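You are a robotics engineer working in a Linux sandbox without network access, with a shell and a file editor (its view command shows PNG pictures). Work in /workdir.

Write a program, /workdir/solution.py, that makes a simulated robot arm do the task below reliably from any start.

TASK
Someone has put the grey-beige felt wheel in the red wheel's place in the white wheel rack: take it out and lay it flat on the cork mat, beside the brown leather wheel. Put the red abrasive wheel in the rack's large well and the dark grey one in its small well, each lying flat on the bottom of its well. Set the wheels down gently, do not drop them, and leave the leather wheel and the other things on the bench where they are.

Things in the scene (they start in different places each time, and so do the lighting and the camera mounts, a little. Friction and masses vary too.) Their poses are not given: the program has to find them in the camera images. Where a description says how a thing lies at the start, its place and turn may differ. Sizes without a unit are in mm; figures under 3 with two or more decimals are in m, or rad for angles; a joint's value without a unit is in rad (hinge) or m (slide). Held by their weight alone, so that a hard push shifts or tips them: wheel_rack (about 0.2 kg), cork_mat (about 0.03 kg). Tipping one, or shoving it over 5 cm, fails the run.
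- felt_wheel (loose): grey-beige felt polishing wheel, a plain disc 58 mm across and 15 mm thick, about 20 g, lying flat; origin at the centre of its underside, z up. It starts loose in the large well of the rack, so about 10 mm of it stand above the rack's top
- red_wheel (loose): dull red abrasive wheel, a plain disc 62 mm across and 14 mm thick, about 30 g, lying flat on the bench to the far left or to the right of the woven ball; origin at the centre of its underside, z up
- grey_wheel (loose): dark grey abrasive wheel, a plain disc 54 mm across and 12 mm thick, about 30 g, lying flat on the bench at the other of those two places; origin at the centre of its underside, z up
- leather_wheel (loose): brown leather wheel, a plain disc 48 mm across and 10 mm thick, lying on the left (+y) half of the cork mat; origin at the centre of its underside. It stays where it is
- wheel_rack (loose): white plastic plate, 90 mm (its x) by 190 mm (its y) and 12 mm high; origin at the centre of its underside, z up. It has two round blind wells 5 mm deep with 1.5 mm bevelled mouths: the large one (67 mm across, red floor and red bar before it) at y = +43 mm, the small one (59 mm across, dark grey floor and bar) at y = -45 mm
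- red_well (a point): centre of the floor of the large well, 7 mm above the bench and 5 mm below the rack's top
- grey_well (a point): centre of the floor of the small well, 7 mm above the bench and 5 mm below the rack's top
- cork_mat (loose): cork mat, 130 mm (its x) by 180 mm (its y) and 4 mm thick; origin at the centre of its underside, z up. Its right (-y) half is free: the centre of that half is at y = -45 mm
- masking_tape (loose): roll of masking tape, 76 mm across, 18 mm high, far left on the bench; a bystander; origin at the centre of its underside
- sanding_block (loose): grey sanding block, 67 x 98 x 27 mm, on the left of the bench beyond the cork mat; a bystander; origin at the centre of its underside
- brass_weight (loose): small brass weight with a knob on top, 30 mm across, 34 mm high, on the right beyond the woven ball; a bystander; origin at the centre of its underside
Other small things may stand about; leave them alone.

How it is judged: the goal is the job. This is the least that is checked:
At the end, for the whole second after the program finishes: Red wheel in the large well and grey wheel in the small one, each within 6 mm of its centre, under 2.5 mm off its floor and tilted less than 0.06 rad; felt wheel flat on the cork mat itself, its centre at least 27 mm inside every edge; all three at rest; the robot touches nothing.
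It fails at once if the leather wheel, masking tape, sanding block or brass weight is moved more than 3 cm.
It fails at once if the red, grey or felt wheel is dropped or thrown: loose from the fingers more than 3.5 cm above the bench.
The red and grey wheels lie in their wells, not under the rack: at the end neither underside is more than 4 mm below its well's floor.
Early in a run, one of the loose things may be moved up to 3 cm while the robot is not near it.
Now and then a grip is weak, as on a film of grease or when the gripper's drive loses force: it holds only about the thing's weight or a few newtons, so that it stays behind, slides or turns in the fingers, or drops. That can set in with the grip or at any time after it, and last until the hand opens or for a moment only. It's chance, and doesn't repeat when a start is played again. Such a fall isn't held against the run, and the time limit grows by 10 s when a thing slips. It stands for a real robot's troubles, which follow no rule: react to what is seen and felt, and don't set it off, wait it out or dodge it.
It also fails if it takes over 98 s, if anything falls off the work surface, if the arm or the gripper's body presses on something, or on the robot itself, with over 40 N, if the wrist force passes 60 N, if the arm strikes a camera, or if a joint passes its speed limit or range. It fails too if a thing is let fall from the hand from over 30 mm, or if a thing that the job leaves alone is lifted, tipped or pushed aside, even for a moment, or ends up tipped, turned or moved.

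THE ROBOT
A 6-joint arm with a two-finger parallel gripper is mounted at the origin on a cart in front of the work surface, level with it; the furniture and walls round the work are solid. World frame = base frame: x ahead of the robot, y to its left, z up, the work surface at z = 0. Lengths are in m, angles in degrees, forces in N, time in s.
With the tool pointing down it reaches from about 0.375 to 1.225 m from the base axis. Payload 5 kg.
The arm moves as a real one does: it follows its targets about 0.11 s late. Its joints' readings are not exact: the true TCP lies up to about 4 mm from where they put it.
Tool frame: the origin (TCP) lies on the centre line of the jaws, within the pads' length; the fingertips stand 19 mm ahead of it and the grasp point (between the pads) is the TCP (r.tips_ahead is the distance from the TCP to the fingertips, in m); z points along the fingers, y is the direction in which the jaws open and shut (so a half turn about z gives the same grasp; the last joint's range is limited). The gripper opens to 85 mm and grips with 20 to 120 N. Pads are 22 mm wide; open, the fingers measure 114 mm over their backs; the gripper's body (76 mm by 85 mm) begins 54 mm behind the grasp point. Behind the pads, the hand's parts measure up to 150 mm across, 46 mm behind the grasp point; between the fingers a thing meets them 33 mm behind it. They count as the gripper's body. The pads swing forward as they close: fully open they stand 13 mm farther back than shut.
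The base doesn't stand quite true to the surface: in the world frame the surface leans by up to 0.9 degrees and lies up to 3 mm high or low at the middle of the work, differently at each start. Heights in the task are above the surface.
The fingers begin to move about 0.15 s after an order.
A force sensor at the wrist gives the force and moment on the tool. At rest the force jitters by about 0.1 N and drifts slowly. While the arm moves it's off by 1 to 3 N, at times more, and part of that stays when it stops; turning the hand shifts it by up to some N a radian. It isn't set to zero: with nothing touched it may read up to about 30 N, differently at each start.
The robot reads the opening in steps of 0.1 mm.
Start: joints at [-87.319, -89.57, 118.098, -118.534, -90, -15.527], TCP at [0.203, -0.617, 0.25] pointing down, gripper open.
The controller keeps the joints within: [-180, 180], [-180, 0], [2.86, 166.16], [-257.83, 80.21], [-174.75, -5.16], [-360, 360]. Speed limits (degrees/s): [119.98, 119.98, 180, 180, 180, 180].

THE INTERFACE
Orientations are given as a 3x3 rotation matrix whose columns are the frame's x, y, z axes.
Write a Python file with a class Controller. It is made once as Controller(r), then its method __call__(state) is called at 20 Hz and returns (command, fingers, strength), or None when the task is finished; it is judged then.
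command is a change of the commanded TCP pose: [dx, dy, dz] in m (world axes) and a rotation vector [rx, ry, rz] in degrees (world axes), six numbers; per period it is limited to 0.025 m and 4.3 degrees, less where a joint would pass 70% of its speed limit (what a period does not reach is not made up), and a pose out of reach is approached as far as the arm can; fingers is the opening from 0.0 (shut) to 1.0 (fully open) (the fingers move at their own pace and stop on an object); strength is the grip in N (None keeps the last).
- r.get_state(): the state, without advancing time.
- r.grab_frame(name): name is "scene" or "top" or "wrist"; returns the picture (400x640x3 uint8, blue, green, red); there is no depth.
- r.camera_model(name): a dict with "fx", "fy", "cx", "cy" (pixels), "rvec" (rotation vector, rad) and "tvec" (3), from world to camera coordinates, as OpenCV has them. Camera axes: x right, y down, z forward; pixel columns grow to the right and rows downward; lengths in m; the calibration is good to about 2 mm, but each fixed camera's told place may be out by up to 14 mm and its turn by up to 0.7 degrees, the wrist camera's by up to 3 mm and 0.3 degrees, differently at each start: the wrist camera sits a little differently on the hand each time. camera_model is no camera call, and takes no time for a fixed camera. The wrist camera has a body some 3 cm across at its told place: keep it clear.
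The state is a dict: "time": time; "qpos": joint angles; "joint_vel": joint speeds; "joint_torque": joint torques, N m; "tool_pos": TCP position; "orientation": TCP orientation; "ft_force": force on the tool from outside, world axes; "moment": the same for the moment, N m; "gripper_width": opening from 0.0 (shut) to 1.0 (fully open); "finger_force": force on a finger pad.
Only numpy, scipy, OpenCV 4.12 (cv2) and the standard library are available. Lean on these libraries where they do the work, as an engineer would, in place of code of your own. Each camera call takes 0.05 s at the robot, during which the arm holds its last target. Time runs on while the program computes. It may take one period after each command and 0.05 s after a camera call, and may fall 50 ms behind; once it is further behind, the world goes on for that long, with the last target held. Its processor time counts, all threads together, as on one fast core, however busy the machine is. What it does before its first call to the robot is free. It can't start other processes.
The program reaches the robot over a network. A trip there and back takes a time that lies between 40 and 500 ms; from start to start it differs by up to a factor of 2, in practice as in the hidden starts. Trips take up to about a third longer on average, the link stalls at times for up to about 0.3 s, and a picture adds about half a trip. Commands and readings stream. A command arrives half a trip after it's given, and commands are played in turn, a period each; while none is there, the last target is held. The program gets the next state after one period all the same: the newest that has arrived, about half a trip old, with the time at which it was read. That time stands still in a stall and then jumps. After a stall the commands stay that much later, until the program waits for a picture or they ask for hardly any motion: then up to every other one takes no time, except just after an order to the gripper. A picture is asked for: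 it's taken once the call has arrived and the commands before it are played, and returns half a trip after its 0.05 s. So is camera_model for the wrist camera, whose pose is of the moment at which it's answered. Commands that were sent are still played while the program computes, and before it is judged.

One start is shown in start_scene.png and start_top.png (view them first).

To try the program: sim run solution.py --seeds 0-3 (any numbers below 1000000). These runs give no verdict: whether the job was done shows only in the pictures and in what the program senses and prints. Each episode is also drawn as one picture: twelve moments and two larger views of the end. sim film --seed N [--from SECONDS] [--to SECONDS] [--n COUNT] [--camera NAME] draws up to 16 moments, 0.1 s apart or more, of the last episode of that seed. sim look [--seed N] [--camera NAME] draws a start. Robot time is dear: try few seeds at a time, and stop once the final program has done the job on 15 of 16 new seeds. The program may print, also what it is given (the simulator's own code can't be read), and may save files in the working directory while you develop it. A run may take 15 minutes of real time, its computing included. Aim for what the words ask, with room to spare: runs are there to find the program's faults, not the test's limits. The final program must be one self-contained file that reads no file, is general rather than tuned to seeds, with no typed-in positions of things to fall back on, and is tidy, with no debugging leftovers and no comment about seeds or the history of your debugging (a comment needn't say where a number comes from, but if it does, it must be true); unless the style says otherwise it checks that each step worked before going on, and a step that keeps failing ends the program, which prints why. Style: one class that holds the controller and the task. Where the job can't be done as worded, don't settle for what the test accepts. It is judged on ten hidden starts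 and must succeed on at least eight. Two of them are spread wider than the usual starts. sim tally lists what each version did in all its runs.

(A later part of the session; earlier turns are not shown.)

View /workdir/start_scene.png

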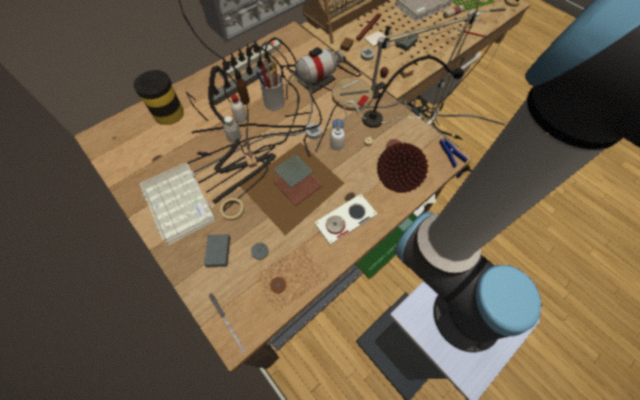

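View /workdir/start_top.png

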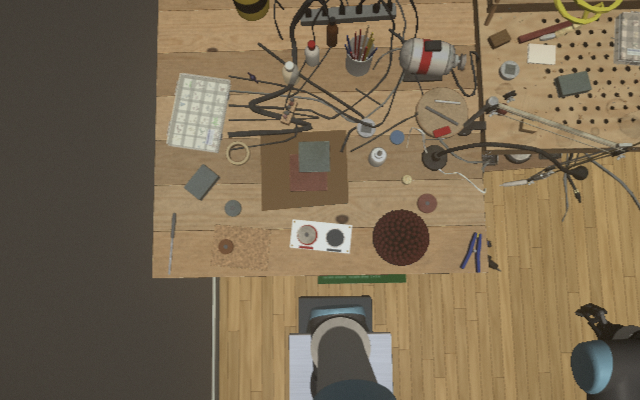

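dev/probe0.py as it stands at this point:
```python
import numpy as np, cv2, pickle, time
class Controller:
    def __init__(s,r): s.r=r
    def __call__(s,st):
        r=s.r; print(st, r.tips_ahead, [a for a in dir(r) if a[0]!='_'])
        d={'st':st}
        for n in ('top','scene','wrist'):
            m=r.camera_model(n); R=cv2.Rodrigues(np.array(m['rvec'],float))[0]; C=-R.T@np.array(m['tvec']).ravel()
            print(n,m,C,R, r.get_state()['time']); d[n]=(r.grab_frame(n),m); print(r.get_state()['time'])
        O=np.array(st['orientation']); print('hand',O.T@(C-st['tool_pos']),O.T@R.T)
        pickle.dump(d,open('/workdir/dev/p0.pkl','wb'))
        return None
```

```bash
cd /workdir; cat > solution.py <<'E'
"""Move the felt wheel from the rack to the cork mat, then rack the two abrasive wheels.

The top camera tells roughly where things are. The wrist camera, calibrated against the
fingers, measures each thing just before the hand goes to it. Wheels are set down by touch,
and every step is checked by sight. Units: m, rad, N, s.
"""
from types import SimpleNamespace

import cv2
import numpy as np
from scipy.ndimage import gaussian_filter1d
from scipy.optimize import least_squares
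from scipy.spatial.transform import Rotation

# The things. A wheel's pose is (x, y, z of its underside's centre, lean about x, lean about y).
RADIUS = {"felt": 0.029, "red": 0.031, "grey": 0.027, "leather": 0.024}
THICKNESS = {"felt": 0.015, "red": 0.014, "grey": 0.012, "leather": 0.010}
CHAMFER = 0.001
RACK_SIZE, RACK_HEIGHT, WELL_DEPTH = (0.090, 0.190), 0.012, 0.005
WELL_Y = {"red": 0.043, "grey": -0.045}
FLOOR_RADIUS = {"red": 0.032, "grey": 0.028}    # the coloured part of a well's floor
WELL_PLAY = 0.0025
MAT_SIZE, MAT_HEIGHT, MAT_FREE_Y = (0.130, 0.180), 0.004, -0.045
SEARCH_CENTRE, SEARCH_REACH = (0.56, 0.05), (0.24, 0.55)    # the bench within the arm's reach

# The hand, in the tool frame.
STROKE, PAD_HALF_WIDTH = 0.085, 0.011
LINK_LENGTH, LINK_OFFSET = 0.0575, 0.0055       # the parallel links that swing the pads
PAD_MARKS = np.array([[0.009, -0.046, -0.0317], [0.009, 0.046, -0.0317]])  # bright pad heels
FINGERS = np.array([[x, y, 0.008] for x in (-0.011, 0.011) for y in (-0.054, -0.04, 0.04, 0.054)])
KNUCKLES = np.array([[x, y, -0.046] for x in (-0.02, 0.02) for y in np.linspace(-0.075, 0.075, 7)])
BODY = np.array([[x * s, y * s, z] for x in (-0.038, 0, 0.038) for y in (-0.042, 0, 0.042)
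                 for z, s in ((-0.054, 1), (-0.08, 1), (-0.11, 1), (-0.15, 1.25))])
CAMERA_BODY = 0.02 * np.vstack([np.eye(3), -np.eye(3)])

# Motion.
PERIOD = 0.05
SPEED, ACCELERATION, TURN_SPEED = 0.35, 1.0, np.radians(80)
MIN_REACH = 0.39
LOW, HOVER, HIGH = 0.075, 0.095, 0.25           # TCP heights: carrying, looking, surveying
GRIP_FORCE, TOUCH_FORCE, BUMP_FORCE = 30.0, 3.0, 15.0
CREEP_STEP, CREEP_LEAD = 0.0002, 0.0006
ATTEMPTS = 4


class Controller:
    """The task runs as a generator that yields one pose change per period."""

    def __init__(self, r):
        self.r = r
        self.state = None
        self.pos = self.rot = None      # the commanded TCP pose
        self.yaw = self.tilt = 0.0      # the same orientation as angles
        self.opening = STROKE
        self.camera = None              # the wrist camera, in the tool frame
        self.bench_colour = {}          # per camera
        self.clutter = None             # the top camera's view of what stands about
        self.ball = self.rack = self.mat = None
        self.wheels = {}                # where each wheel was last seen
        self.filled = {"red"}           # wells whose floor is covered
        self.held = None
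        self.task = self.run()

    def __call__(self, state):
        self.state = state
        try:
            command = next(self.task)
        except StopIteration:
            return None
        except RuntimeError as error:
            self.say(f"giving up: {error}")
            return None
        return command, self.opening / STROKE, GRIP_FORCE

    def say(self, text):
        print(f"{self.state['time']:5.1f} s  {text}")

    # ------------------------------------------------------------------ the task

    def run(self):
        self.pos = np.array(self.state["tool_pos"])
        self.rot = np.array(self.state["orientation"])
        self.yaw = np.arctan2(self.rot[1, 0], self.rot[0, 0])
        self.home = (self.pos.copy(), self.yaw)
        self.calibrate_wrist_camera()
        yield from self.survey()
        left_first = sorted(WELL_Y, key=lambda name: -self.wheels[name][1])
        for name in ["felt"] + left_first:
            yield from self.deliver(name)
        yield from self.move(self.pos + [0, 0, 0.03])
        self.say("done")

    def survey(self):
        """Find everything from above, then pin it to the robot's frame with the wrist camera."""
        for _ in range(ATTEMPTS):
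            top = self.snap("top")
            ball = self.find_ball(top)
            rack = self.find_plate(top, "rack")
            mat = self.find_plate(top, "mat")
            if not (ball is None or rack is None or mat is None):
                break
            yield from self.wait(0.2)
        else:
            raise RuntimeError("the top camera does not show the rack, the mat and the ball")
        self.hide_ball(top, ball)
        seen = {name: self.spot_wheel(top, name, 0.0) for name in WELL_Y}

        between = (rack[:2] + ball[:2]) / 2
        yield from self.move([between[0], between[1], HIGH], yaw=0.0)
        for _ in range(ATTEMPTS):
            view = yield from self.look()
            self.ball = self.find_ball(view)
            self.rack = self.measure_rack(view, rack, 0.07)
            if self.ball is not None and self.rack is not None:
                break
            yield from self.move(self.pos + [0.01, 0, 0.02])
        else:
            raise RuntimeError("the wrist camera does not show the rack and the ball")

        self.top_shift = np.append(self.ball[:2] - ball[:2], 0.0)
        flat = [self.plate_outline(rack, RACK_SIZE, 0.008)]
        flat += [self.wheel_hull(name, pose, 0.008) for name, pose in seen.items() if pose is not None]
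        self.clutter = self.map_clutter(top, flat)
        self.clutter.centre = top.centre + self.top_shift
        self.mat = mat + np.append(self.top_shift, 0.0)
        self.wheels["felt"] = np.append(self.well("red"), [0, 0])
        for name, pose in seen.items():
            if pose is None:
                yield from self.search(name, self.ball[:2] - [0, 1.5 * self.ball[2]])
            else:
                self.wheels[name] = pose + np.append(self.top_shift, [0, 0])

    def deliver(self, name):
        """Bring one wheel to its place, starting over from wherever it lies if that goes wrong."""
        for _ in range(ATTEMPTS):
            if (yield from self.pick(name)):
                yield from self.place(name)
            self.held = None
            if (yield from self.inspect(name)):
                self.say(f"{name} wheel is in place")
                return
        raise RuntimeError(f"the {name} wheel is not in place after {ATTEMPTS} attempts")

    def pick(self, name):
        """Grip a wheel by the upper part of its rim and lift it. True if it came along."""
        self.opening = 2 * RADIUS[name] + 0.018
        least_tilt = self.tilt_for_well(name)
        grasp = self.plan_grasp(name, self.wheels[name], least_tilt)
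        yield from self.travel(self.hover_point(*grasp), *grasp[1:])
        view = yield from self.look()
        pose = self.measure_wheel(view, name, self.wheels[name], 0.06)
        if pose is None:
            self.say(f"{name} wheel is not where it was")
            return False
        self.wheels[name] = pose
        nearby = self.map_clutter(view, [self.wheel_hull(name, pose, 0.003)])
        point, yaw, tilt = self.plan_grasp(name, pose, least_tilt, nearby)
        if self.ball_gap(point, self.orientation(yaw, tilt)) < 0.002:
            raise RuntimeError(f"the {name} wheel is too close to the ball for the hand")
        if abs(yaw - self.yaw) > 0.2:
            yield from self.travel(self.hover_point(point, yaw, tilt), yaw, tilt)
        yield from self.move(point + [0, 0, 0.028], yaw, tilt)

        view = yield from self.look()
        pose = self.fit_wheel(view, name, pose)
        if pose is None:
            self.say(f"{name} wheel is not clear to see from close by")
            return False
        self.wheels[name] = pose
        point = self.grasp_point(name, pose[:3], self.rot)
        if not (yield from self.move(point, speed=0.05, wary=True)):
            self.say(f"the fingers met something beside the {name} wheel")
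            return False
        yield from self.settle(0.0004)
        yield from self.set_fingers(2 * RADIUS[name] - 0.012)
        if abs(self.width() - 2 * RADIUS[name]) > 0.004:
            self.say(f"the fingers missed the {name} wheel")
            return False
        self.held = SimpleNamespace(name=name, point=self.rot.T @ (pose[:3] - self.pos), tilt=tilt)
        yield from self.move(self.pos + [0, 0, 0.025], speed=0.06)
        if not (yield from self.still_held()):
            return False
        if name == "felt":
            self.filled.discard("red")
        return True

    def place(self, name):
        """Carry the held wheel to its place, set it down by touch and let go."""
        for attempt in range(ATTEMPTS):
            target = yield from (self.aim_at_mat if name == "felt" else self.aim_at_well)(attempt)
            if self.held is None:
                return
            if target is None:
                continue
            yaw, tilt = self.yaw, self.held.tilt
            point = target - self.orientation(yaw, tilt) @ self.held.point
            run_in = 0.003 if name == "felt" else WELL_DEPTH + 0.002
            yield from self.move(point + [0, 0, 0.02], yaw, tilt)
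            if self.held is not None:
                yield from self.move(point + [0, 0, run_in], speed=0.04, wary=True)
            if self.held is None:
                return
            touched = yield from self.creep_down(point[2] - 0.004)
            if self.held is None:
                return
            above = self.pos[2] - point[2]
            self.say(f"{name} wheel: {'touch' if touched else 'no touch'} at {above * 1000:+.1f} mm")
            if touched and (name == "felt" or above < 0.0025):
                self.held = None
                yield from self.set_fingers(2 * RADIUS[name] + 0.012)
                self.wheels[name] = np.append(target, [0, 0])
                return
            yield from self.move(self.pos + [0, 0, 0.02], speed=0.06)
        raise RuntimeError(f"the {name} wheel cannot be set down in its place")

    def aim_at_well(self, attempt):
        """Hover at the held wheel's well; return the centre of its floor, freshly measured."""
        name, tilt = self.held.name, self.held.tilt
        yaw = self.yaw_for_well(name, tilt)
        point = self.hover_point(self.well(name), yaw, tilt) + [0, 0, 0.015 * attempt]
        view = yield from self.carry_and_look(point, yaw, tilt)
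        if view is None:
            return None
        self.filled.discard(name)
        rack = self.measure_rack(view, self.rack, 0.045)
        if rack is None:
            self.say("the rack is not clear to see")
            return None
        moved = np.linalg.norm(rack[:2] - self.rack[:2]) > 0.008
        self.rack = rack
        return None if moved else self.well(name)

    def aim_at_mat(self, attempt):
        """Hover short of the mat, so that the felt wheel does not hide it; return the free spot."""
        yaw, tilt = self.mat[3] + np.pi / 2, self.held.tilt
        point = self.on_plate(self.mat, [0, -0.085, 0])
        point[2] = HOVER + 0.035 + 0.04 * attempt
        view = yield from self.carry_and_look(point, yaw, tilt)
        if view is None:
            return None
        mat = self.measure_mat(view)
        if mat is None:
            self.say("the mat is not clear to see")
            return None
        self.mat = mat
        spot = self.on_plate(mat, [0, MAT_FREE_Y, 0])
        leather = self.spot_wheel(view, "leather", mat[2], mat[:2], 0.09)
        if leather is not None:
            away = spot[:2] - leather[:2]
            distance = np.linalg.norm(away)
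            spot[:2] += away / distance * np.clip(0.07 - distance, 0, 0.012)
        return spot

    def carry_and_look(self, point, yaw, tilt):
        """Travel with the wheel. Return the view from there, or None if the wheel was lost."""
        yield from self.travel(point, yaw, tilt)
        if self.held is None:
            return None
        return (yield from self.still_held())

    def still_held(self):
        """Measure how the wheel sits in the hand. Return the view, or None if it is not there."""
        view = yield from self.look()
        if self.dropped():
            return None
        held = self.held
        lean = Rotation.from_rotvec((self.tilt - held.tilt) * -self.rot[:, 1]).as_rotvec()[:2]
        expected = np.append(self.pos + self.rot @ held.point, lean)
        pose = self.fit_wheel(view, held.name, expected, lean_spread=0.05)
        if pose is None:
            self.say(f"{held.name} wheel is felt in the hand but is not clear to see")
            pose = expected
        held.point = self.rot.T @ (pose[:3] - self.pos)
        turned = pose[3:] @ self.rot[:2, 1]
        if abs(turned) > 0.035:
            self.say(f"{held.name} wheel has turned {np.degrees(turned):.0f} degrees in the fingers")
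            held.tilt = float(np.clip(self.tilt + turned, -0.15, 0.35))
        self.mask_out(view, self.wheel_hull(held.name, pose, 0.002))
        return view

    def dropped(self):
        """True if no wheel is held (any longer): the fingers close in when it slips out."""
        if self.held is not None and self.width() < 2 * RADIUS[self.held.name] - 0.005:
            self.say(f"{self.held.name} wheel slipped out")
            where = self.state["tool_pos"]
            self.wheels[self.held.name] = np.array([where[0], where[1], 0.005, 0, 0])
            self.held = None
        return self.held is None

    def inspect(self, name):
        """Back off and find the wheel again. True if it lies in its place."""
        if self.width() < 2 * RADIUS[name] + 0.008:
            yield from self.set_fingers(2 * RADIUS[name] + 0.018)
        yield from self.move([self.pos[0], self.pos[1], max(self.pos[2], HOVER)])
        view = yield from self.look()
        pose = self.measure_wheel(view, name, self.wheels[name], 0.07)
        if pose is None:
            view = yield from self.search(name, self.wheels[name][:2])
            pose = self.wheels[name]
        self.wheels[name] = pose
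        if name == "felt":
            local = self.on_plate(self.mat, pose[:3], inverse=True)
            margin = np.min(np.array(MAT_SIZE) / 2 - np.abs(local[:2]))
            return margin > 0.031 and abs(local[2]) < 0.004 and np.hypot(*pose[3:]) < 0.06
        if np.linalg.norm(pose[:2] - self.well(name)[:2]) > 0.02:
            return False
        self.filled.add(name)
        rack = self.measure_rack(view, self.rack, 0.02)
        self.rack = self.rack if rack is None else rack
        error = pose[:3] - self.well(name)
        lean = np.hypot(*(pose[3:] - self.rack[4:]))
        self.say(f"{name} wheel lies {np.hypot(*error[:2]) * 1000:.1f} mm off centre, "
                 f"{error[2] * 1000:+.1f} mm high, leaning {lean:.3f} rad")
        return np.hypot(*error[:2]) < WELL_PLAY + 0.001 and error[2] < 0.002 and lean < 0.045

    def search(self, name, near):
        """Look for a wheel from high above `near`, then with the top camera and the arm aside."""
        self.say(f"searching for the {name} wheel")
        for _ in range(2):
            yield from self.travel(self.within_reach([near[0], near[1], HIGH]), self.yaw, 0.0)
            view = yield from self.look()
            pose = self.measure_wheel(view, name, np.array([near[0], near[1], 0.004, 0, 0]), 0.25)
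            if pose is not None:
                self.wheels[name] = pose
                return view
            yield from self.travel(*self.home, 0.0)
            yield from self.settle(0.002)
            top = self.snap("top")
            top.centre = top.centre + self.top_shift
            self.hide_ball(top, self.ball)
            pose = self.spot_wheel(top, name, 0.004)
            if pose is None:
                break
            near = pose[:2]
        raise RuntimeError(f"the {name} wheel is nowhere to be seen")

    # ------------------------------------------------------------------ geometry and planning

    @staticmethod
    def orientation(yaw, tilt):
        """Fingers down, the camera on the side `yaw`, the hand leaning that way by `tilt`."""
        return Rotation.from_euler("ZY", [yaw, tilt]).as_matrix() @ np.diag([1.0, -1.0, -1.0])

    @staticmethod
    def on_plate(pose, points, inverse=False):
        """Plate to world. A plate's pose: centre of its top, yaw and, if known, its two leans."""
        rot = Rotation.from_rotvec([0, 0, pose[3]])
        if len(pose) > 4:
            rot = Rotation.from_rotvec([pose[4], pose[5], 0]) * rot
        return rot.inv().apply(points - pose[:3]) if inverse else rot.apply(points) + pose[:3]

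    def plate_outline(self, pose, size, margin):
        x, y = np.array(size) / 2 + margin
        return self.on_plate(pose, [[-x, -y, 0], [x, -y, 0], [x, y, 0], [-x, y, 0]])

    @staticmethod
    def circle(count):
        angles = np.linspace(0, 2 * np.pi, count, endpoint=False)
        return np.column_stack([np.cos(angles), np.sin(angles), np.zeros(count)])

    @staticmethod
    def on_wheel(pose, points):
        return Rotation.from_rotvec([pose[3], pose[4], 0]).apply(points) + pose[:3]

    def wheel_hull(self, name, pose, margin):
        rim = self.circle(24) * (RADIUS[name] + margin)
        return self.on_wheel(pose, np.vstack([rim, rim + [0, 0, THICKNESS[name]]]))

    def well(self, name):
        return self.on_plate(self.rack, [0, WELL_Y[name], -WELL_DEPTH])

    def tips_ahead(self, width):
        """How far the fingertips stand ahead of the TCP at an opening."""
        reach = np.sqrt(LINK_LENGTH ** 2 - (np.array([width / 2, 0]) - LINK_OFFSET) ** 2)
        return self.r.tips_ahead + reach[0] - reach[1]

    def grasp_point(self, name, underside, rot):
        """The TCP for a grip that leaves free the part of the wheel that goes into a well."""
        corner_dip = PAD_HALF_WIDTH * abs(rot[2, 0])
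        height = min(WELL_DEPTH + (THICKNESS[name] - 0.010) / 2 + corner_dip, THICKNESS[name] - 0.004)
        return underside + [0, 0, height] - rot[:, 2] * self.tips_ahead(2 * RADIUS[name])

    def hand_points(self):
        return np.vstack([FINGERS, KNUCKLES, BODY, self.camera.centre + CAMERA_BODY])

    def ball_gap(self, point, rot):
        """The hand's least distance from the ball, at this pose and anywhere straight above it."""
        offset = point + self.hand_points() @ rot.T - self.ball
        offset[:, 2] = np.maximum(offset[:, 2], 0)
        return np.linalg.norm(offset, axis=1).min() - self.ball[2]

    def clutter_gap(self, clutter, points):
        """The least distance of the points from the lines of sight to anything standing about."""
        pixels, depth = self.project(clutter, points)
        u, v = np.clip(np.rint(pixels), 0, np.array(clutter.distance.shape[::-1]) - 1).astype(int).T
        return np.min(clutter.distance[v, u] * depth / clutter.matrix[0, 0])

    def plan_grasp(self, name, pose, least_tilt, nearby=None):
        """Choose the (TCP, yaw, tilt) that keeps the hand clear of the ball and the clutter."""
        liked = self.yaw if nearby else self.rack[3] + np.pi / 2
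        yaws = liked + np.radians(np.arange(-360, 360, 7.5))
        best = (np.inf, None)
        for tilt in least_tilt + np.radians([0, 4, 8, 12, 16]):
            for yaw in yaws[(yaws > -2.8) & (yaws < 3.5)]:
                rot = self.orientation(yaw, tilt)
                point = self.grasp_point(name, pose[:3], rot)
                ball = self.ball_gap(point, rot)
                fingers = self.clutter_gap(nearby or self.clutter, point + FINGERS @ rot.T)
                knuckles = self.clutter_gap(self.clutter, point + KNUCKLES @ rot.T)
                camera = self.clutter_gap(self.clutter, point + (self.camera.centre + CAMERA_BODY) @ rot.T)
                wanted = np.array([0.010, 0.025, 0.010, 0.020, 0.025])
                short = np.clip(wanted - [ball, ball, fingers, knuckles, camera], 0, None)
                cost = short @ [10000, 400, 3000, 600, 600] + 100 * tilt + 3 * abs(yaw - liked)
                if cost < best[0]:
                    best = (cost, (point, yaw, tilt))
            if best[0] < 100 * tilt + 7:
                break
        return best[1]

    def well_gap(self, name, yaw, tilt):
        rot = self.orientation(yaw, tilt)
        return self.ball_gap(self.grasp_point(name, self.well(name), rot), rot)

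    def yaw_for_well(self, name, tilt):
        """The jaws across the rack, turned a little if that gives room at the ball."""
        yaws = self.rack[3] + np.radians([90, 80, 100, 70, 110])
        return max(yaws, key=lambda yaw: min(self.well_gap(name, yaw, tilt), 0.012))

    def tilt_for_well(self, name):
        """The least tilt with which the hand clears the ball at the wheel's well."""
        for tilt in np.radians([0, 4, 8, 12, 16]):
            if name == "felt" or self.well_gap(name, self.yaw_for_well(name, tilt), tilt) > 0.010:
                break
        return tilt

    @staticmethod
    def within_reach(point):
        point = np.array(point, float)
        point[:2] *= max(1.0, MIN_REACH / np.hypot(*point[:2]))
        return point

    def hover_point(self, point, yaw, tilt):
        hover = self.within_reach([point[0], point[1], HOVER])
        while self.ball_gap(hover, self.orientation(yaw, tilt)) < 0.012:
            hover[2] += 0.01
        return hover

    # ------------------------------------------------------------------ motion

    def width(self):
        return self.state["gripper_width"] * STROKE

    def step(self, pos, rot):
        turn = Rotation.from_matrix(rot @ self.rot.T).as_rotvec(degrees=True)
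        command = np.append(pos - self.pos, turn)
        self.pos, self.rot = pos, rot
        return command

    def wait(self, duration):
        for _ in range(round(duration / PERIOD)):
            yield np.zeros(6)

    def move(self, point, yaw=None, tilt=None, speed=SPEED, wary=False):
        """A smooth straight move. A wary one gives way and returns False if the hand bumps."""
        start = np.append(self.pos, [self.yaw, self.tilt])
        span = np.append(point, [self.yaw if yaw is None else yaw,
                                 self.tilt if tilt is None else tilt]) - start
        length, turn = np.linalg.norm(span[:3]), np.linalg.norm(span[3:])
        cruise = max(length / speed, turn / TURN_SPEED, 0.2)
        ramp = max(0.2, length / cruise / ACCELERATION, turn / cruise / 4.0)
        pace = np.convolve(np.ones(int(np.ceil(cruise / PERIOD))), np.ones(round(ramp / PERIOD)))
        rest_force = self.state["ft_force"]
        for share in np.cumsum(pace) / pace.sum():
            *pos, self.yaw, self.tilt = start + share * span
            yield self.step(np.array(pos), self.orientation(self.yaw, self.tilt))
            self.dropped()
            if wary and np.linalg.norm(self.state["ft_force"] - rest_force) > BUMP_FORCE:
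                yield self.step(self.state["tool_pos"] + [0, 0, 0.002], self.rot)
                return False
        return True

    def travel(self, point, yaw, tilt):
        """Go to a pose: low where the way is seen to be free, otherwise above the ball's height."""
        start = np.array([self.pos[0], self.pos[1], max(self.pos[2], LOW)])
        ball, clutter = [], []
        for share in np.linspace(0, 1, 25):
            pos = start + share * (point - start)
            rot = self.orientation(self.yaw + share * (yaw - self.yaw),
                                   self.tilt + share * (tilt - self.tilt))
            ball.append(self.ball_gap(pos, rot))
            clutter.append(self.clutter_gap(self.clutter, pos + self.hand_points() @ rot.T))
        free = (min(ball) > min(0.025, ball[0], ball[-1]) - 0.002
                and min(clutter) > max(min(0.015, clutter[0], clutter[-1]), 0) - 0.004)
        end = np.array(point, float)
        if not free:
            start[2] = max(start[2], 2 * self.ball[2] + 0.05)
            end[2] = max(end[2], 2 * self.ball[2] + 0.05)
        carrying = self.held is not None
        for waypoint, turn in ((start, (None, None)), (end, (yaw, tilt)), (point, (None, None))):
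            if carrying and self.held is None:
                return
            if turn[0] is not None or np.linalg.norm(waypoint - self.pos) > 0.001:
                yield from self.move(waypoint, *turn)

    def settle(self, tolerance=0.0002):
        """Wait for the arm to arrive, making up any motion that the controller cut short."""
        goal, rot = self.pos, self.rot
        for _ in range(ATTEMPTS):
            for _ in range(round(1.5 / PERIOD)):
                turn = Rotation.from_matrix(self.state["orientation"] @ rot.T).magnitude()
                if max(np.linalg.norm(self.state["tool_pos"] - goal), 0.2 * turn) < tolerance:
                    return
                yield np.zeros(6)
            self.pos, self.rot = np.array(self.state["tool_pos"]), np.array(self.state["orientation"])
            yield from self.move(goal, speed=0.03)
        raise RuntimeError("the arm does not reach its target")

    def creep_down(self, lowest):
        """Descend until something is felt. True on a touch, with the hand left resting lightly.

        The target never leads the last reading by more than CREEP_LEAD, which bounds the
        contact force however late the readings come.
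        """
        yield from self.settle(0.0004)
        yield from self.wait(0.1)
        rest_force = self.state["ft_force"][2]
        for _ in range(round(12 / PERIOD)):
            z = self.state["tool_pos"][2]
            if self.dropped() or z < lowest:
                break
            if self.state["ft_force"][2] - rest_force > TOUCH_FORCE:
                yield self.step(np.array([self.pos[0], self.pos[1], z]), self.rot)
                return True
            target = min(self.pos[2], max(self.pos[2] - CREEP_STEP, z - CREEP_LEAD))
            yield self.step(np.array([self.pos[0], self.pos[1], target]), self.rot)
        return False

    def set_fingers(self, opening):
        """Order an opening, and wait until the fingers have got there or stopped on something."""
        self.opening = opening
        start = last = self.width()
        changed = self.state["time"]
        for _ in range(round(2.0 / PERIOD)):
            yield np.zeros(6)
            if abs(self.width() - last) > 0.0003:
                last, changed = self.width(), self.state["time"]
            stopped = abs(last - start) > 0.002 and self.state["time"] - changed > 0.12
            if stopped or abs(self.width() - opening) < 0.001:
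                return

    # ------------------------------------------------------------------ cameras

    def camera_geometry(self, name):
        model = self.r.camera_model(name)
        rot = cv2.Rodrigues(np.array(model["rvec"], float))[0].T
        matrix = np.array([[model["fx"], 0, model["cx"]], [0, model["fy"], model["cy"]], [0, 0, 1]])
        return SimpleNamespace(matrix=matrix, rot=rot, centre=-rot @ np.ravel(model["tvec"]))

    @staticmethod
    def project(camera, points):
        local = (points - camera.centre) @ camera.rot
        return (local / local[:, 2:]) @ camera.matrix[:2].T, local[:, 2]

    def calibrate_wrist_camera(self):
        """Correct the camera's told place on the hand by where it sees the open pads' heels."""
        camera = self.camera_geometry("wrist")
        camera.centre = self.rot.T @ (camera.centre - self.pos)
        camera.rot = self.rot.T @ camera.rot
        self.camera, told = camera, camera.centre
        whiteness = self.r.grab_frame("wrist").min(axis=2).astype(np.float32)
        marks = []
        for pixel in self.project(camera, PAD_MARKS)[0]:
            patch = cv2.getRectSubPix(whiteness, (61, 61), tuple(pixel))
            patch = cv2.resize(patch, None, fx=4, fy=4, interpolation=cv2.INTER_LINEAR)
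            bright = patch > 0.75 * np.percentile(patch[50:-50, 50:-50], 99)
            _, _, stats, centres = cv2.connectedComponentsWithStats(bright.astype(np.uint8))
            offsets = [(centre + 0.5) / 4 - 30.5 for centre, area
                       in zip(centres[1:], stats[1:, cv2.CC_STAT_AREA] / 16) if 50 < area < 250]
            if offsets:
                marks.append(pixel + min(offsets, key=np.linalg.norm))

        def misses(shift):
            camera.centre = told + shift
            return (self.project(camera, PAD_MARKS)[0] - marks).ravel()

        fit = least_squares(misses, np.zeros(3), x_scale=0.001) if len(marks) == 2 else None
        if fit is None or np.abs(fit.x).max() > 0.006 or np.abs(fit.fun).max() > 2.5:
            self.say("the pads are not clear to see: the wrist camera's told place is used")
            camera.centre = told
        else:
            camera.centre = told + fit.x

    def look(self):
        yield from self.settle()
        return self.snap("wrist")

    def snap(self, name):
        """Take a picture. Its `colour` is log green, log red/green and log green/blue, less the
        bench's; `visible` is zero where the hand is in the way."""
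        image = self.r.grab_frame(name).astype(np.float32)
        self.state = self.r.get_state()
        pos, rot = self.state["tool_pos"], self.state["orientation"]
        if name == "wrist":
            view = SimpleNamespace(matrix=self.camera.matrix, rot=rot @ self.camera.rot,
                                   centre=pos + rot @ self.camera.centre)
        else:
            view = self.camera_geometry(name)
        view.image = image
        view.visible = np.ones(image.shape[:2], np.uint8)
        if name == "wrist":
            half, tip = self.width() / 2, self.tips_ahead(self.width())
            for side in (-1, 1):
                for x, ys, zs in ((0.013, (half - 0.001, half + 0.011), (tip + 0.001, tip - 0.04)),
                                  (0.016, (half + 0.004, half + 0.018), (tip - 0.012, tip - 0.04)),
                                  (0.021, (half - 0.008, half + 0.036), (tip - 0.04, -0.07))):
                    box = np.array([[sx * x, side * y, z] for sx in (-1, 1) for y in ys for z in zs])
                    self.mask_out(view, pos + box @ rot.T)
        blue, green, red = cv2.split(cv2.log(cv2.GaussianBlur(image, (0, 0), 0.8) + 4))
        view.colour = cv2.merge([green, red - green, green - blue])
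        colour, visible, _ = self.plan_view(view, 0.0, SEARCH_CENTRE, SEARCH_REACH, 0.005)
        samples = colour[visible > 0]
        if name not in self.bench_colour:
            self.bench_colour[name] = np.median(samples, axis=0)
        likeness = np.abs(samples[:, 1:] - self.bench_colour[name][1:]).sum(axis=1)
        bench = samples[likeness < 0.12]
        view.colour -= np.median(bench, axis=0) if len(bench) > 50 else self.bench_colour[name]
        return view

    def mask_out(self, view, points):
        pixels = np.rint(self.project(view, points)[0]).astype(np.int32)
        cv2.fillConvexPoly(view.visible, cv2.convexHull(pixels), 0)

    def hide_ball(self, view, ball):
        across = self.circle(32) @ np.linalg.svd([ball - view.centre])[2][[1, 2, 0]]
        self.mask_out(view, ball + across * (ball[2] + 0.003))

    def plan_view(self, view, z, centre, reach, cell):
        """The picture laid on the plane at height z: (colour, visible, the first cell's xy)."""
        corner = np.array(centre) - reach
        size = tuple(np.ceil(2 * np.broadcast_to(reach, 2) / cell).astype(int).tolist())
        to_plane = np.column_stack([[cell, 0, 0], [0, cell, 0], np.append(corner, z) - view.centre])
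        homography = view.matrix @ view.rot.T @ to_plane
        colour = cv2.warpPerspective(view.colour, homography, size,
                                     flags=cv2.WARP_INVERSE_MAP | cv2.INTER_LINEAR)
        visible = cv2.warpPerspective(view.visible, homography, size,
                                      flags=cv2.WARP_INVERSE_MAP | cv2.INTER_NEAREST)
        return colour, visible.astype(np.float32), corner

    # ------------------------------------------------------------------ finding things

    @staticmethod
    def likeness(kind, colour):
        """How much each pixel looks like a kind of thing, from 0 to 1."""
        def ramp(value, zero, one):
            return np.clip((value - zero) / (one - zero), 0, 1)

        light, red, yellow = np.moveaxis(colour, -1, 0)
        pale = ramp(-red - yellow, 0.10, 0.22) * ramp(red, 0.0, -0.05)
        if kind == "red":
            return (ramp(red - yellow, 0.08, 0.18) * ramp(red, 0.03, 0.08) * ramp(red, 0.9, 0.7)
                    * ramp(light, -1.2, -1.0))
        if kind == "grey":
            return pale * ramp(light, 0.1, 0.0) * ramp(light, -0.75, -0.6)
        if kind == "felt":
            return pale * ramp(light, -0.25, -0.15) * ramp(light, 0.35, 0.25)
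        if kind == "leather":
            return ramp(red, 0.06, 0.12) * ramp(light, -0.25, -0.4) * ramp(yellow, -0.08, 0.0)
        if kind == "rack":
            return pale * ramp(light, 0.05, 0.2)
        return ramp(red, 0.0, 0.07) * ramp(light, -0.5, -0.35)

    @staticmethod
    def best_match(likeness, visible, inside, around):
        """Where a shape is most alike inside and unlike around: (score, cell)."""
        def total(image, kernel):
            return cv2.filter2D(image, -1, kernel / np.float32(kernel.sum()),
                                borderType=cv2.BORDER_CONSTANT)

        score = 0
        for sign, kernel in ((1, inside.astype(np.float32)), (-1, around.astype(np.float32))):
            share = total(visible, kernel)
            mean = total(likeness * visible, kernel) / np.maximum(share, 0.35)
            score = score + sign * mean - np.clip(0.35 - share, 0, 1) * 3
        _, best, _, cell = cv2.minMaxLoc(score)
        return best, np.array(cell)

    def spot_wheel(self, view, name, z, near=SEARCH_CENTRE, reach=SEARCH_REACH):
        """A wheel's rough pose, by its colour and size, supposing its underside is at height z."""
        cell, radius = 0.0015, RADIUS[name]
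        colour, visible, corner = self.plan_view(view, z + THICKNESS[name], near,
                                                 np.add(reach, radius), cell)
        distance = np.hypot(*np.mgrid[-28:29, -28:29]) * cell
        inside = (distance > radius / 2) & (distance < radius)
        around = (distance > radius) & (distance < radius + 0.008)
        score, at = self.best_match(self.likeness(name, colour), visible, inside, around)
        return np.append(corner + at * cell, [z, 0, 0]) if score > 0.5 else None

    def find_plate(self, view, kind, guess=None, reach=0.0):
        """The rough pose of the rack or the mat: anywhere on the bench, or near a guess."""
        size, z = (RACK_SIZE, RACK_HEIGHT) if kind == "rack" else (MAT_SIZE, MAT_HEIGHT)
        if guess is None:
            cell, near, reach, yaws = 0.004, SEARCH_CENTRE, SEARCH_REACH, np.radians(np.arange(-60, 61, 5))
        else:
            cell, near, z, reach = 0.002, guess[:2], guess[2], reach + 0.11
            yaws = guess[3] + np.radians(np.arange(-12, 13, 2))
        colour, visible, corner = self.plan_view(view, z, near, reach, cell)
        likeness = self.likeness(kind, colour)
        half = int(0.125 / cell)
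        y, x = np.mgrid[-half:half + 1, -half:half + 1] * cell
        found = []
        for yaw in yaws:
            outside = np.maximum(np.abs(x * np.cos(yaw) + y * np.sin(yaw)) - size[0] / 2,
                                 np.abs(y * np.cos(yaw) - x * np.sin(yaw)) - size[1] / 2)
            score, at = self.best_match(likeness, visible, (outside < 0) & (outside > -0.012),
                                        (outside > 0) & (outside < 0.012))
            found.append((score, np.append(corner + at * cell, [z, yaw])))
        score, pose = max(found, key=lambda item: item[0])
        return pose if score > 0.3 else None

    def find_ball(self, view):
        """The woven ball's centre, whose height is also its radius, from its outline."""
        dark_red = (view.colour[..., 0] < -0.7) & (view.visible > 0)
        dark_red &= cv2.blur(view.colour[..., 1], (7, 7)) > 0.03
        mask = cv2.morphologyEx(dark_red.astype(np.uint8), cv2.MORPH_CLOSE, np.ones((5, 5)))
        _, radius, _, centre = cv2.minMaxLoc(cv2.distanceTransform(mask, cv2.DIST_L2, 5))
        if radius < 15:
            return None
        brush = cv2.getStructuringElement(cv2.MORPH_ELLIPSE, (15, 15))
        outlines = cv2.findContours(cv2.morphologyEx(mask, cv2.MORPH_OPEN, brush),
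                                    cv2.RETR_EXTERNAL, cv2.CHAIN_APPROX_NONE)[0]
        pixels = max(outlines, key=lambda outline: cv2.pointPolygonTest(outline, centre, True))[:, 0]
        clear = cv2.erode(view.visible, np.ones((7, 7)), borderType=cv2.BORDER_CONSTANT, borderValue=0)
        pixels = np.vstack([centre, pixels[clear[pixels[:, 1], pixels[:, 0]] > 0]])
        rays = np.column_stack([pixels, np.ones(len(pixels))]) @ np.linalg.inv(view.matrix).T @ view.rot.T
        rays /= np.linalg.norm(rays, axis=1, keepdims=True)
        guess = view.centre + rays[0] * (0.08 - view.centre[2]) / rays[0, 2]
        fit = least_squares(lambda ball: np.linalg.norm(np.cross(rays[1:], ball - view.centre), axis=1)
                            - ball[2], guess, loss="cauchy", f_scale=0.003)
        round_enough = len(fit.fun) > 60 and np.mean(np.abs(fit.fun) < 0.005) > 0.6
        return fit.x if round_enough and 0.05 < fit.x[2] < 0.12 else None

    def map_clutter(self, view, ignored):
        """The picture's signed distance (pixels) from whatever is not bench, cork or paper."""
        light, red, _ = cv2.split(view.colour)
        clutter = SimpleNamespace(matrix=view.matrix, rot=view.rot, centre=view.centre,
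                                  visible=view.visible.copy())
        for points in ignored:
            self.mask_out(clutter, points)
        odd = (red < -0.06) | (light < -0.9) | ((red > 0.14) & (light < -0.45))
        odd = cv2.medianBlur(odd.astype(np.uint8) & clutter.visible, 3)
        clutter.distance = (cv2.distanceTransform(1 - odd, cv2.DIST_L2, 5)
                            - cv2.distanceTransform(odd, cv2.DIST_L2, 5))
        return clutter

    # ------------------------------------------------------------------ measuring things

    def find_edges(self, view, points, outside, reach, signs):
        """Walk outwards across each model point to the first strong edge within `reach`.

        signs: +1 for an edge that must brighten, -1 darken, 0 either.
        Returns the edge pixels, the directions walked, which points are in view, which have an edge.
        """
        pixels, depth = self.project(view, points)
        normals = self.project(view, outside)[0] - pixels
        normals /= np.linalg.norm(normals, axis=1, keepdims=True)
        count = int(2 * reach * view.matrix[0, 0] / depth.mean()) + 3
        steps = np.arange(-count, count + 1) / 2
        grid = (pixels[:, None] + steps[:, None] * normals[:, None]).astype(np.float32)
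        in_view = cv2.remap(view.visible, grid, None, cv2.INTER_NEAREST).all(axis=1)
        profile = cv2.remap(view.image, grid, None, cv2.INTER_LINEAR)
        slope = gaussian_filter1d(profile, 1.2, axis=1, order=1, mode="nearest")
        strength = np.linalg.norm(slope, axis=2) * (slope.sum(axis=2) * signs[:, None] >= 0)
        before, at, after = strength[:, :-2], strength[:, 1:-1], strength[:, 2:]
        peaks = (at >= before) & (at > after) & (at > 0.35 * at.max(axis=1, keepdims=True)) & (at > 4)
        first = (np.arange(len(points)), peaks.argmax(axis=1))
        bend = np.minimum(before[first] - 2 * at[first] + after[first], -1e-6)
        offset = steps[first[1] + 1] + np.clip((before[first] - after[first]) / bend, -1, 1) / 4
        return pixels + offset[:, None] * normals, normals, in_view, in_view & peaks.any(axis=1)

    def fit_outline(self, view, transform, points, outward, signs, guess, spread):
        """Refine a pose until the model's outline lies on the picture's edges; None if it won't."""
        pose = guess = np.array(guess, float)
        for reach in (0.005, 0.003, 0.0015):
            edges, normals, in_view, found = self.find_edges(
                view, transform(pose, points), transform(pose, points + 0.001 * outward), reach, signs)
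            if found.sum() < 25:
                return None

            def misses(trial):
                gap = self.project(view, transform(trial, points[found]))[0] - edges[found]
                return np.append((gap * normals[found]).sum(axis=1), (trial - guess) / spread)

            fit = least_squares(misses, pose, loss="cauchy", f_scale=reach * 300, x_scale=spread,
                                max_nfev=20)
            pose = fit.x
        agreeing = np.sum(np.abs(fit.fun[:-len(pose)]) < 1.0)
        return pose if agreeing > max(25, 0.6 * in_view.sum()) else None

    def fit_wheel(self, view, name, guess, lean_spread=0.02):
        """A wheel's pose from the edge of its top face."""
        outward = self.circle(96)
        points = outward * RADIUS[name] + [0, 0, THICKNESS[name] - CHAMFER]
        pose = self.fit_outline(view, self.on_wheel, points, outward, np.zeros(96), guess,
                                np.array([0.02, 0.02, 0.02, lean_spread, lean_spread]))
        return pose if pose is not None and abs(pose[2] - guess[2]) < 0.014 else None

    def measure_wheel(self, view, name, guess, reach):
        rough = self.spot_wheel(view, name, guess[2], guess[:2], reach)
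        return None if rough is None else self.fit_wheel(view, name, rough)

    @staticmethod
    def rectangle(size):
        """Points along a rectangle's sides, and their outward directions."""
        points, outward = [], []
        for axis in (0, 1):
            along = np.arange(0.006 - size[1 - axis] / 2, size[1 - axis] / 2 - 0.005, 0.003)
            for sign in (-1, 1):
                normal = sign * np.eye(3)[axis]
                points += [normal * size[axis] / 2 + np.eye(3)[1 - axis] * s for s in along]
                outward += [normal] * len(along)
        return np.array(points), np.array(outward)

    def measure_rack(self, view, guess, reach):
        """The rack's pose from the edge of its top and the floors of its empty wells."""
        rough = self.find_plate(view, "rack", guess, reach)
        if rough is None:
            return None
        points, outward = self.rectangle(RACK_SIZE)
        signs = -np.ones(len(points))
        for name in set(WELL_Y) - self.filled:
            ring = self.circle(60)
            points = np.vstack([points, ring * FLOOR_RADIUS[name] + [0, WELL_Y[name], -WELL_DEPTH]])
            outward, signs = np.vstack([outward, ring]), np.append(signs, np.ones(60))
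        lean = guess[4:] if len(guess) > 4 else [0, 0]
        return self.fit_outline(view, self.on_plate, points, outward, signs, np.append(rough, lean),
                                np.array([0.02, 0.02, 0.01, 0.2, 0.005, 0.005]))

    def measure_mat(self, view):
        """The mat's pose from its edges, sought in the redness that sets cork off from wood."""
        rough = self.find_plate(view, "mat", self.mat, 0.06)
        if rough is None:
            return None
        redness = np.clip(cv2.GaussianBlur(view.colour[..., 1], (0, 0), 1.0), -0.03, 0.12) * 600
        view = SimpleNamespace(**{**vars(view), "image": cv2.merge([redness] * 3)})
        points, outward = self.rectangle(MAT_SIZE)
        return self.fit_outline(view, self.on_plate, points, outward, -np.ones(len(points)), rough,
                                np.array([0.02, 0.02, 0.01, 0.2]))
E
cat > dev/off.py <<'E'
import sys; sys.path.insert(0,'/workdir')
import pickle,cv2,numpy as np,time, solution as S
np.set_printoptions(precision=2,suppress=True,linewidth=200)
class Fake:
    tips_ahead=.019
    def __init__(s): s.im={};s.m={};s.st=None
    def grab_frame(s,n): return s.im[n]
    def camera_model(s,n): return s.m[n]
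    def get_state(s): return s.st
def mm(p): return None if p is None else np.r_[p[:3]*1e3,np.degrees(p[3:])]
def make():
    d=pickle.load(open('/workdir/dev/p0.pkl','rb')); r=Fake(); r.st=d['st']
    for n in('top','wrist'): r.im[n],r.m[n]=d[n]
    c=S.Controller(r); c.state=r.st; c.pos=r.st['tool_pos']; c.rot=r.st['orientation']
    return c,r
E
cat > dev/t_top.py <<'E'
from off import *
c,r=make(); out=[]
sc=[]; bm=c.best_match
def rec(*a):
    x=bm(*a); sc.append(x[0]); return x
c.best_match=rec
for s in range(1,71):
    r.im['top']=cv2.imread(f'/workdir/dev/top/{s}.png'); c.bench_colour={}
    t=time.process_time(); v=c.snap('top'); ball=c.find_ball(v); S_=[]
    sc.clear(); rack=c.find_plate(v,'rack'); S_.append(max(sc)); sc.clear(); mat=c.find_plate(v,'mat'); S_.append(max(sc)); sc.clear()
    c.hide_ball(v,ball); w={n:c.spot_wheel(v,n,0) for n in('red','grey')}; S_+=sc; t=time.process_time()-t
    im=r.im['top'].copy()
    for p in [c.plate_outline(rack,S.RACK_SIZE,0),c.plate_outline(mat,S.MAT_SIZE,0)]+[c.wheel_hull(n,w[n],0)[24:] for n in w if w[n] is not None]:
        cv2.polylines(im,[np.rint(c.project(v,p)[0]).astype(np.int32)],True,(0,255,0))
    cl=c.map_clutter(v,[c.plate_outline(rack,S.RACK_SIZE,.008)]+[c.wheel_hull(n,w[n],.008) for n in w if w[n] is not None]); im[cl.distance<0]=(255,0,255)
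    out.append(im[130:290,150:510])
    print(s,np.array(S_),mm(ball),'d',np.round(min(np.linalg.norm(p[:2]-ball[:2]) for p in w.values() if p is not None)*1e3),np.round(np.linalg.norm(c.on_plate(rack,[0,-.045,0])[:2]-ball[:2])*1e3),'%.2f'%t)
cv2.imwrite('/workdir/z.png',np.vstack([np.hstack(out[i:i+5]) for i in range(0,70,5)]))
E
cd dev; python3 t_top.py
```

View /workdir/z.png

```text
1 [0.72 0.43 0.91 0.92] [ 452.41 -185.47   82.05] d 180.0 207.0 0.43
2 [0.74 0.67 0.93 0.87] [ 449.47 -193.13   80.68] d 225.0 205.0 0.42
3 [0.7  0.67 0.93 0.93] [ 444.12 -197.74   81.04] d 147.0 145.0 0.42
4 [0.68 0.56 0.94 0.9 ] [ 416.83 -188.01   81.82] d 222.0 208.0 0.42
5 [0.77 0.44 0.93 0.9 ] [ 436.75 -188.81   80.07] d 205.0 132.0 0.41
Traceback (most recent call last):
  File "/workdir/dev/t_top.py", line 13, in <module>
    for p in [c.plate_outline(rack,S.RACK_SIZE,0),c.plate_outline(mat,S.MAT_SIZE,0)]+[c.wheel_hull(n,w[n],0)[24:] for n in w if w[n] is not None]:
                                                  ~~~~~~~~~~~~~~~^^^^^^^^^^^^^^^^^^
  File "/workdir/solution.py", line 354, in plate_outline
    return self.on_plate(pose, [[-x, -y, 0], [x, -y, 0], [x, y, 0], [-x, y, 0]])
           ~~~~~~~~~~~~~^^^^^^^^^^^^^^^^^^^^^^^^^^^^^^^^^^^^^^^^^^^^^^^^^^^^^^^^
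  File "/workdir/solution.py", line 347, in on_plate
    rot = Rotation.from_rotvec([0, 0, pose[3]])
                                      ~~~~^^^
TypeError: 'NoneType' object is not subscriptable
```

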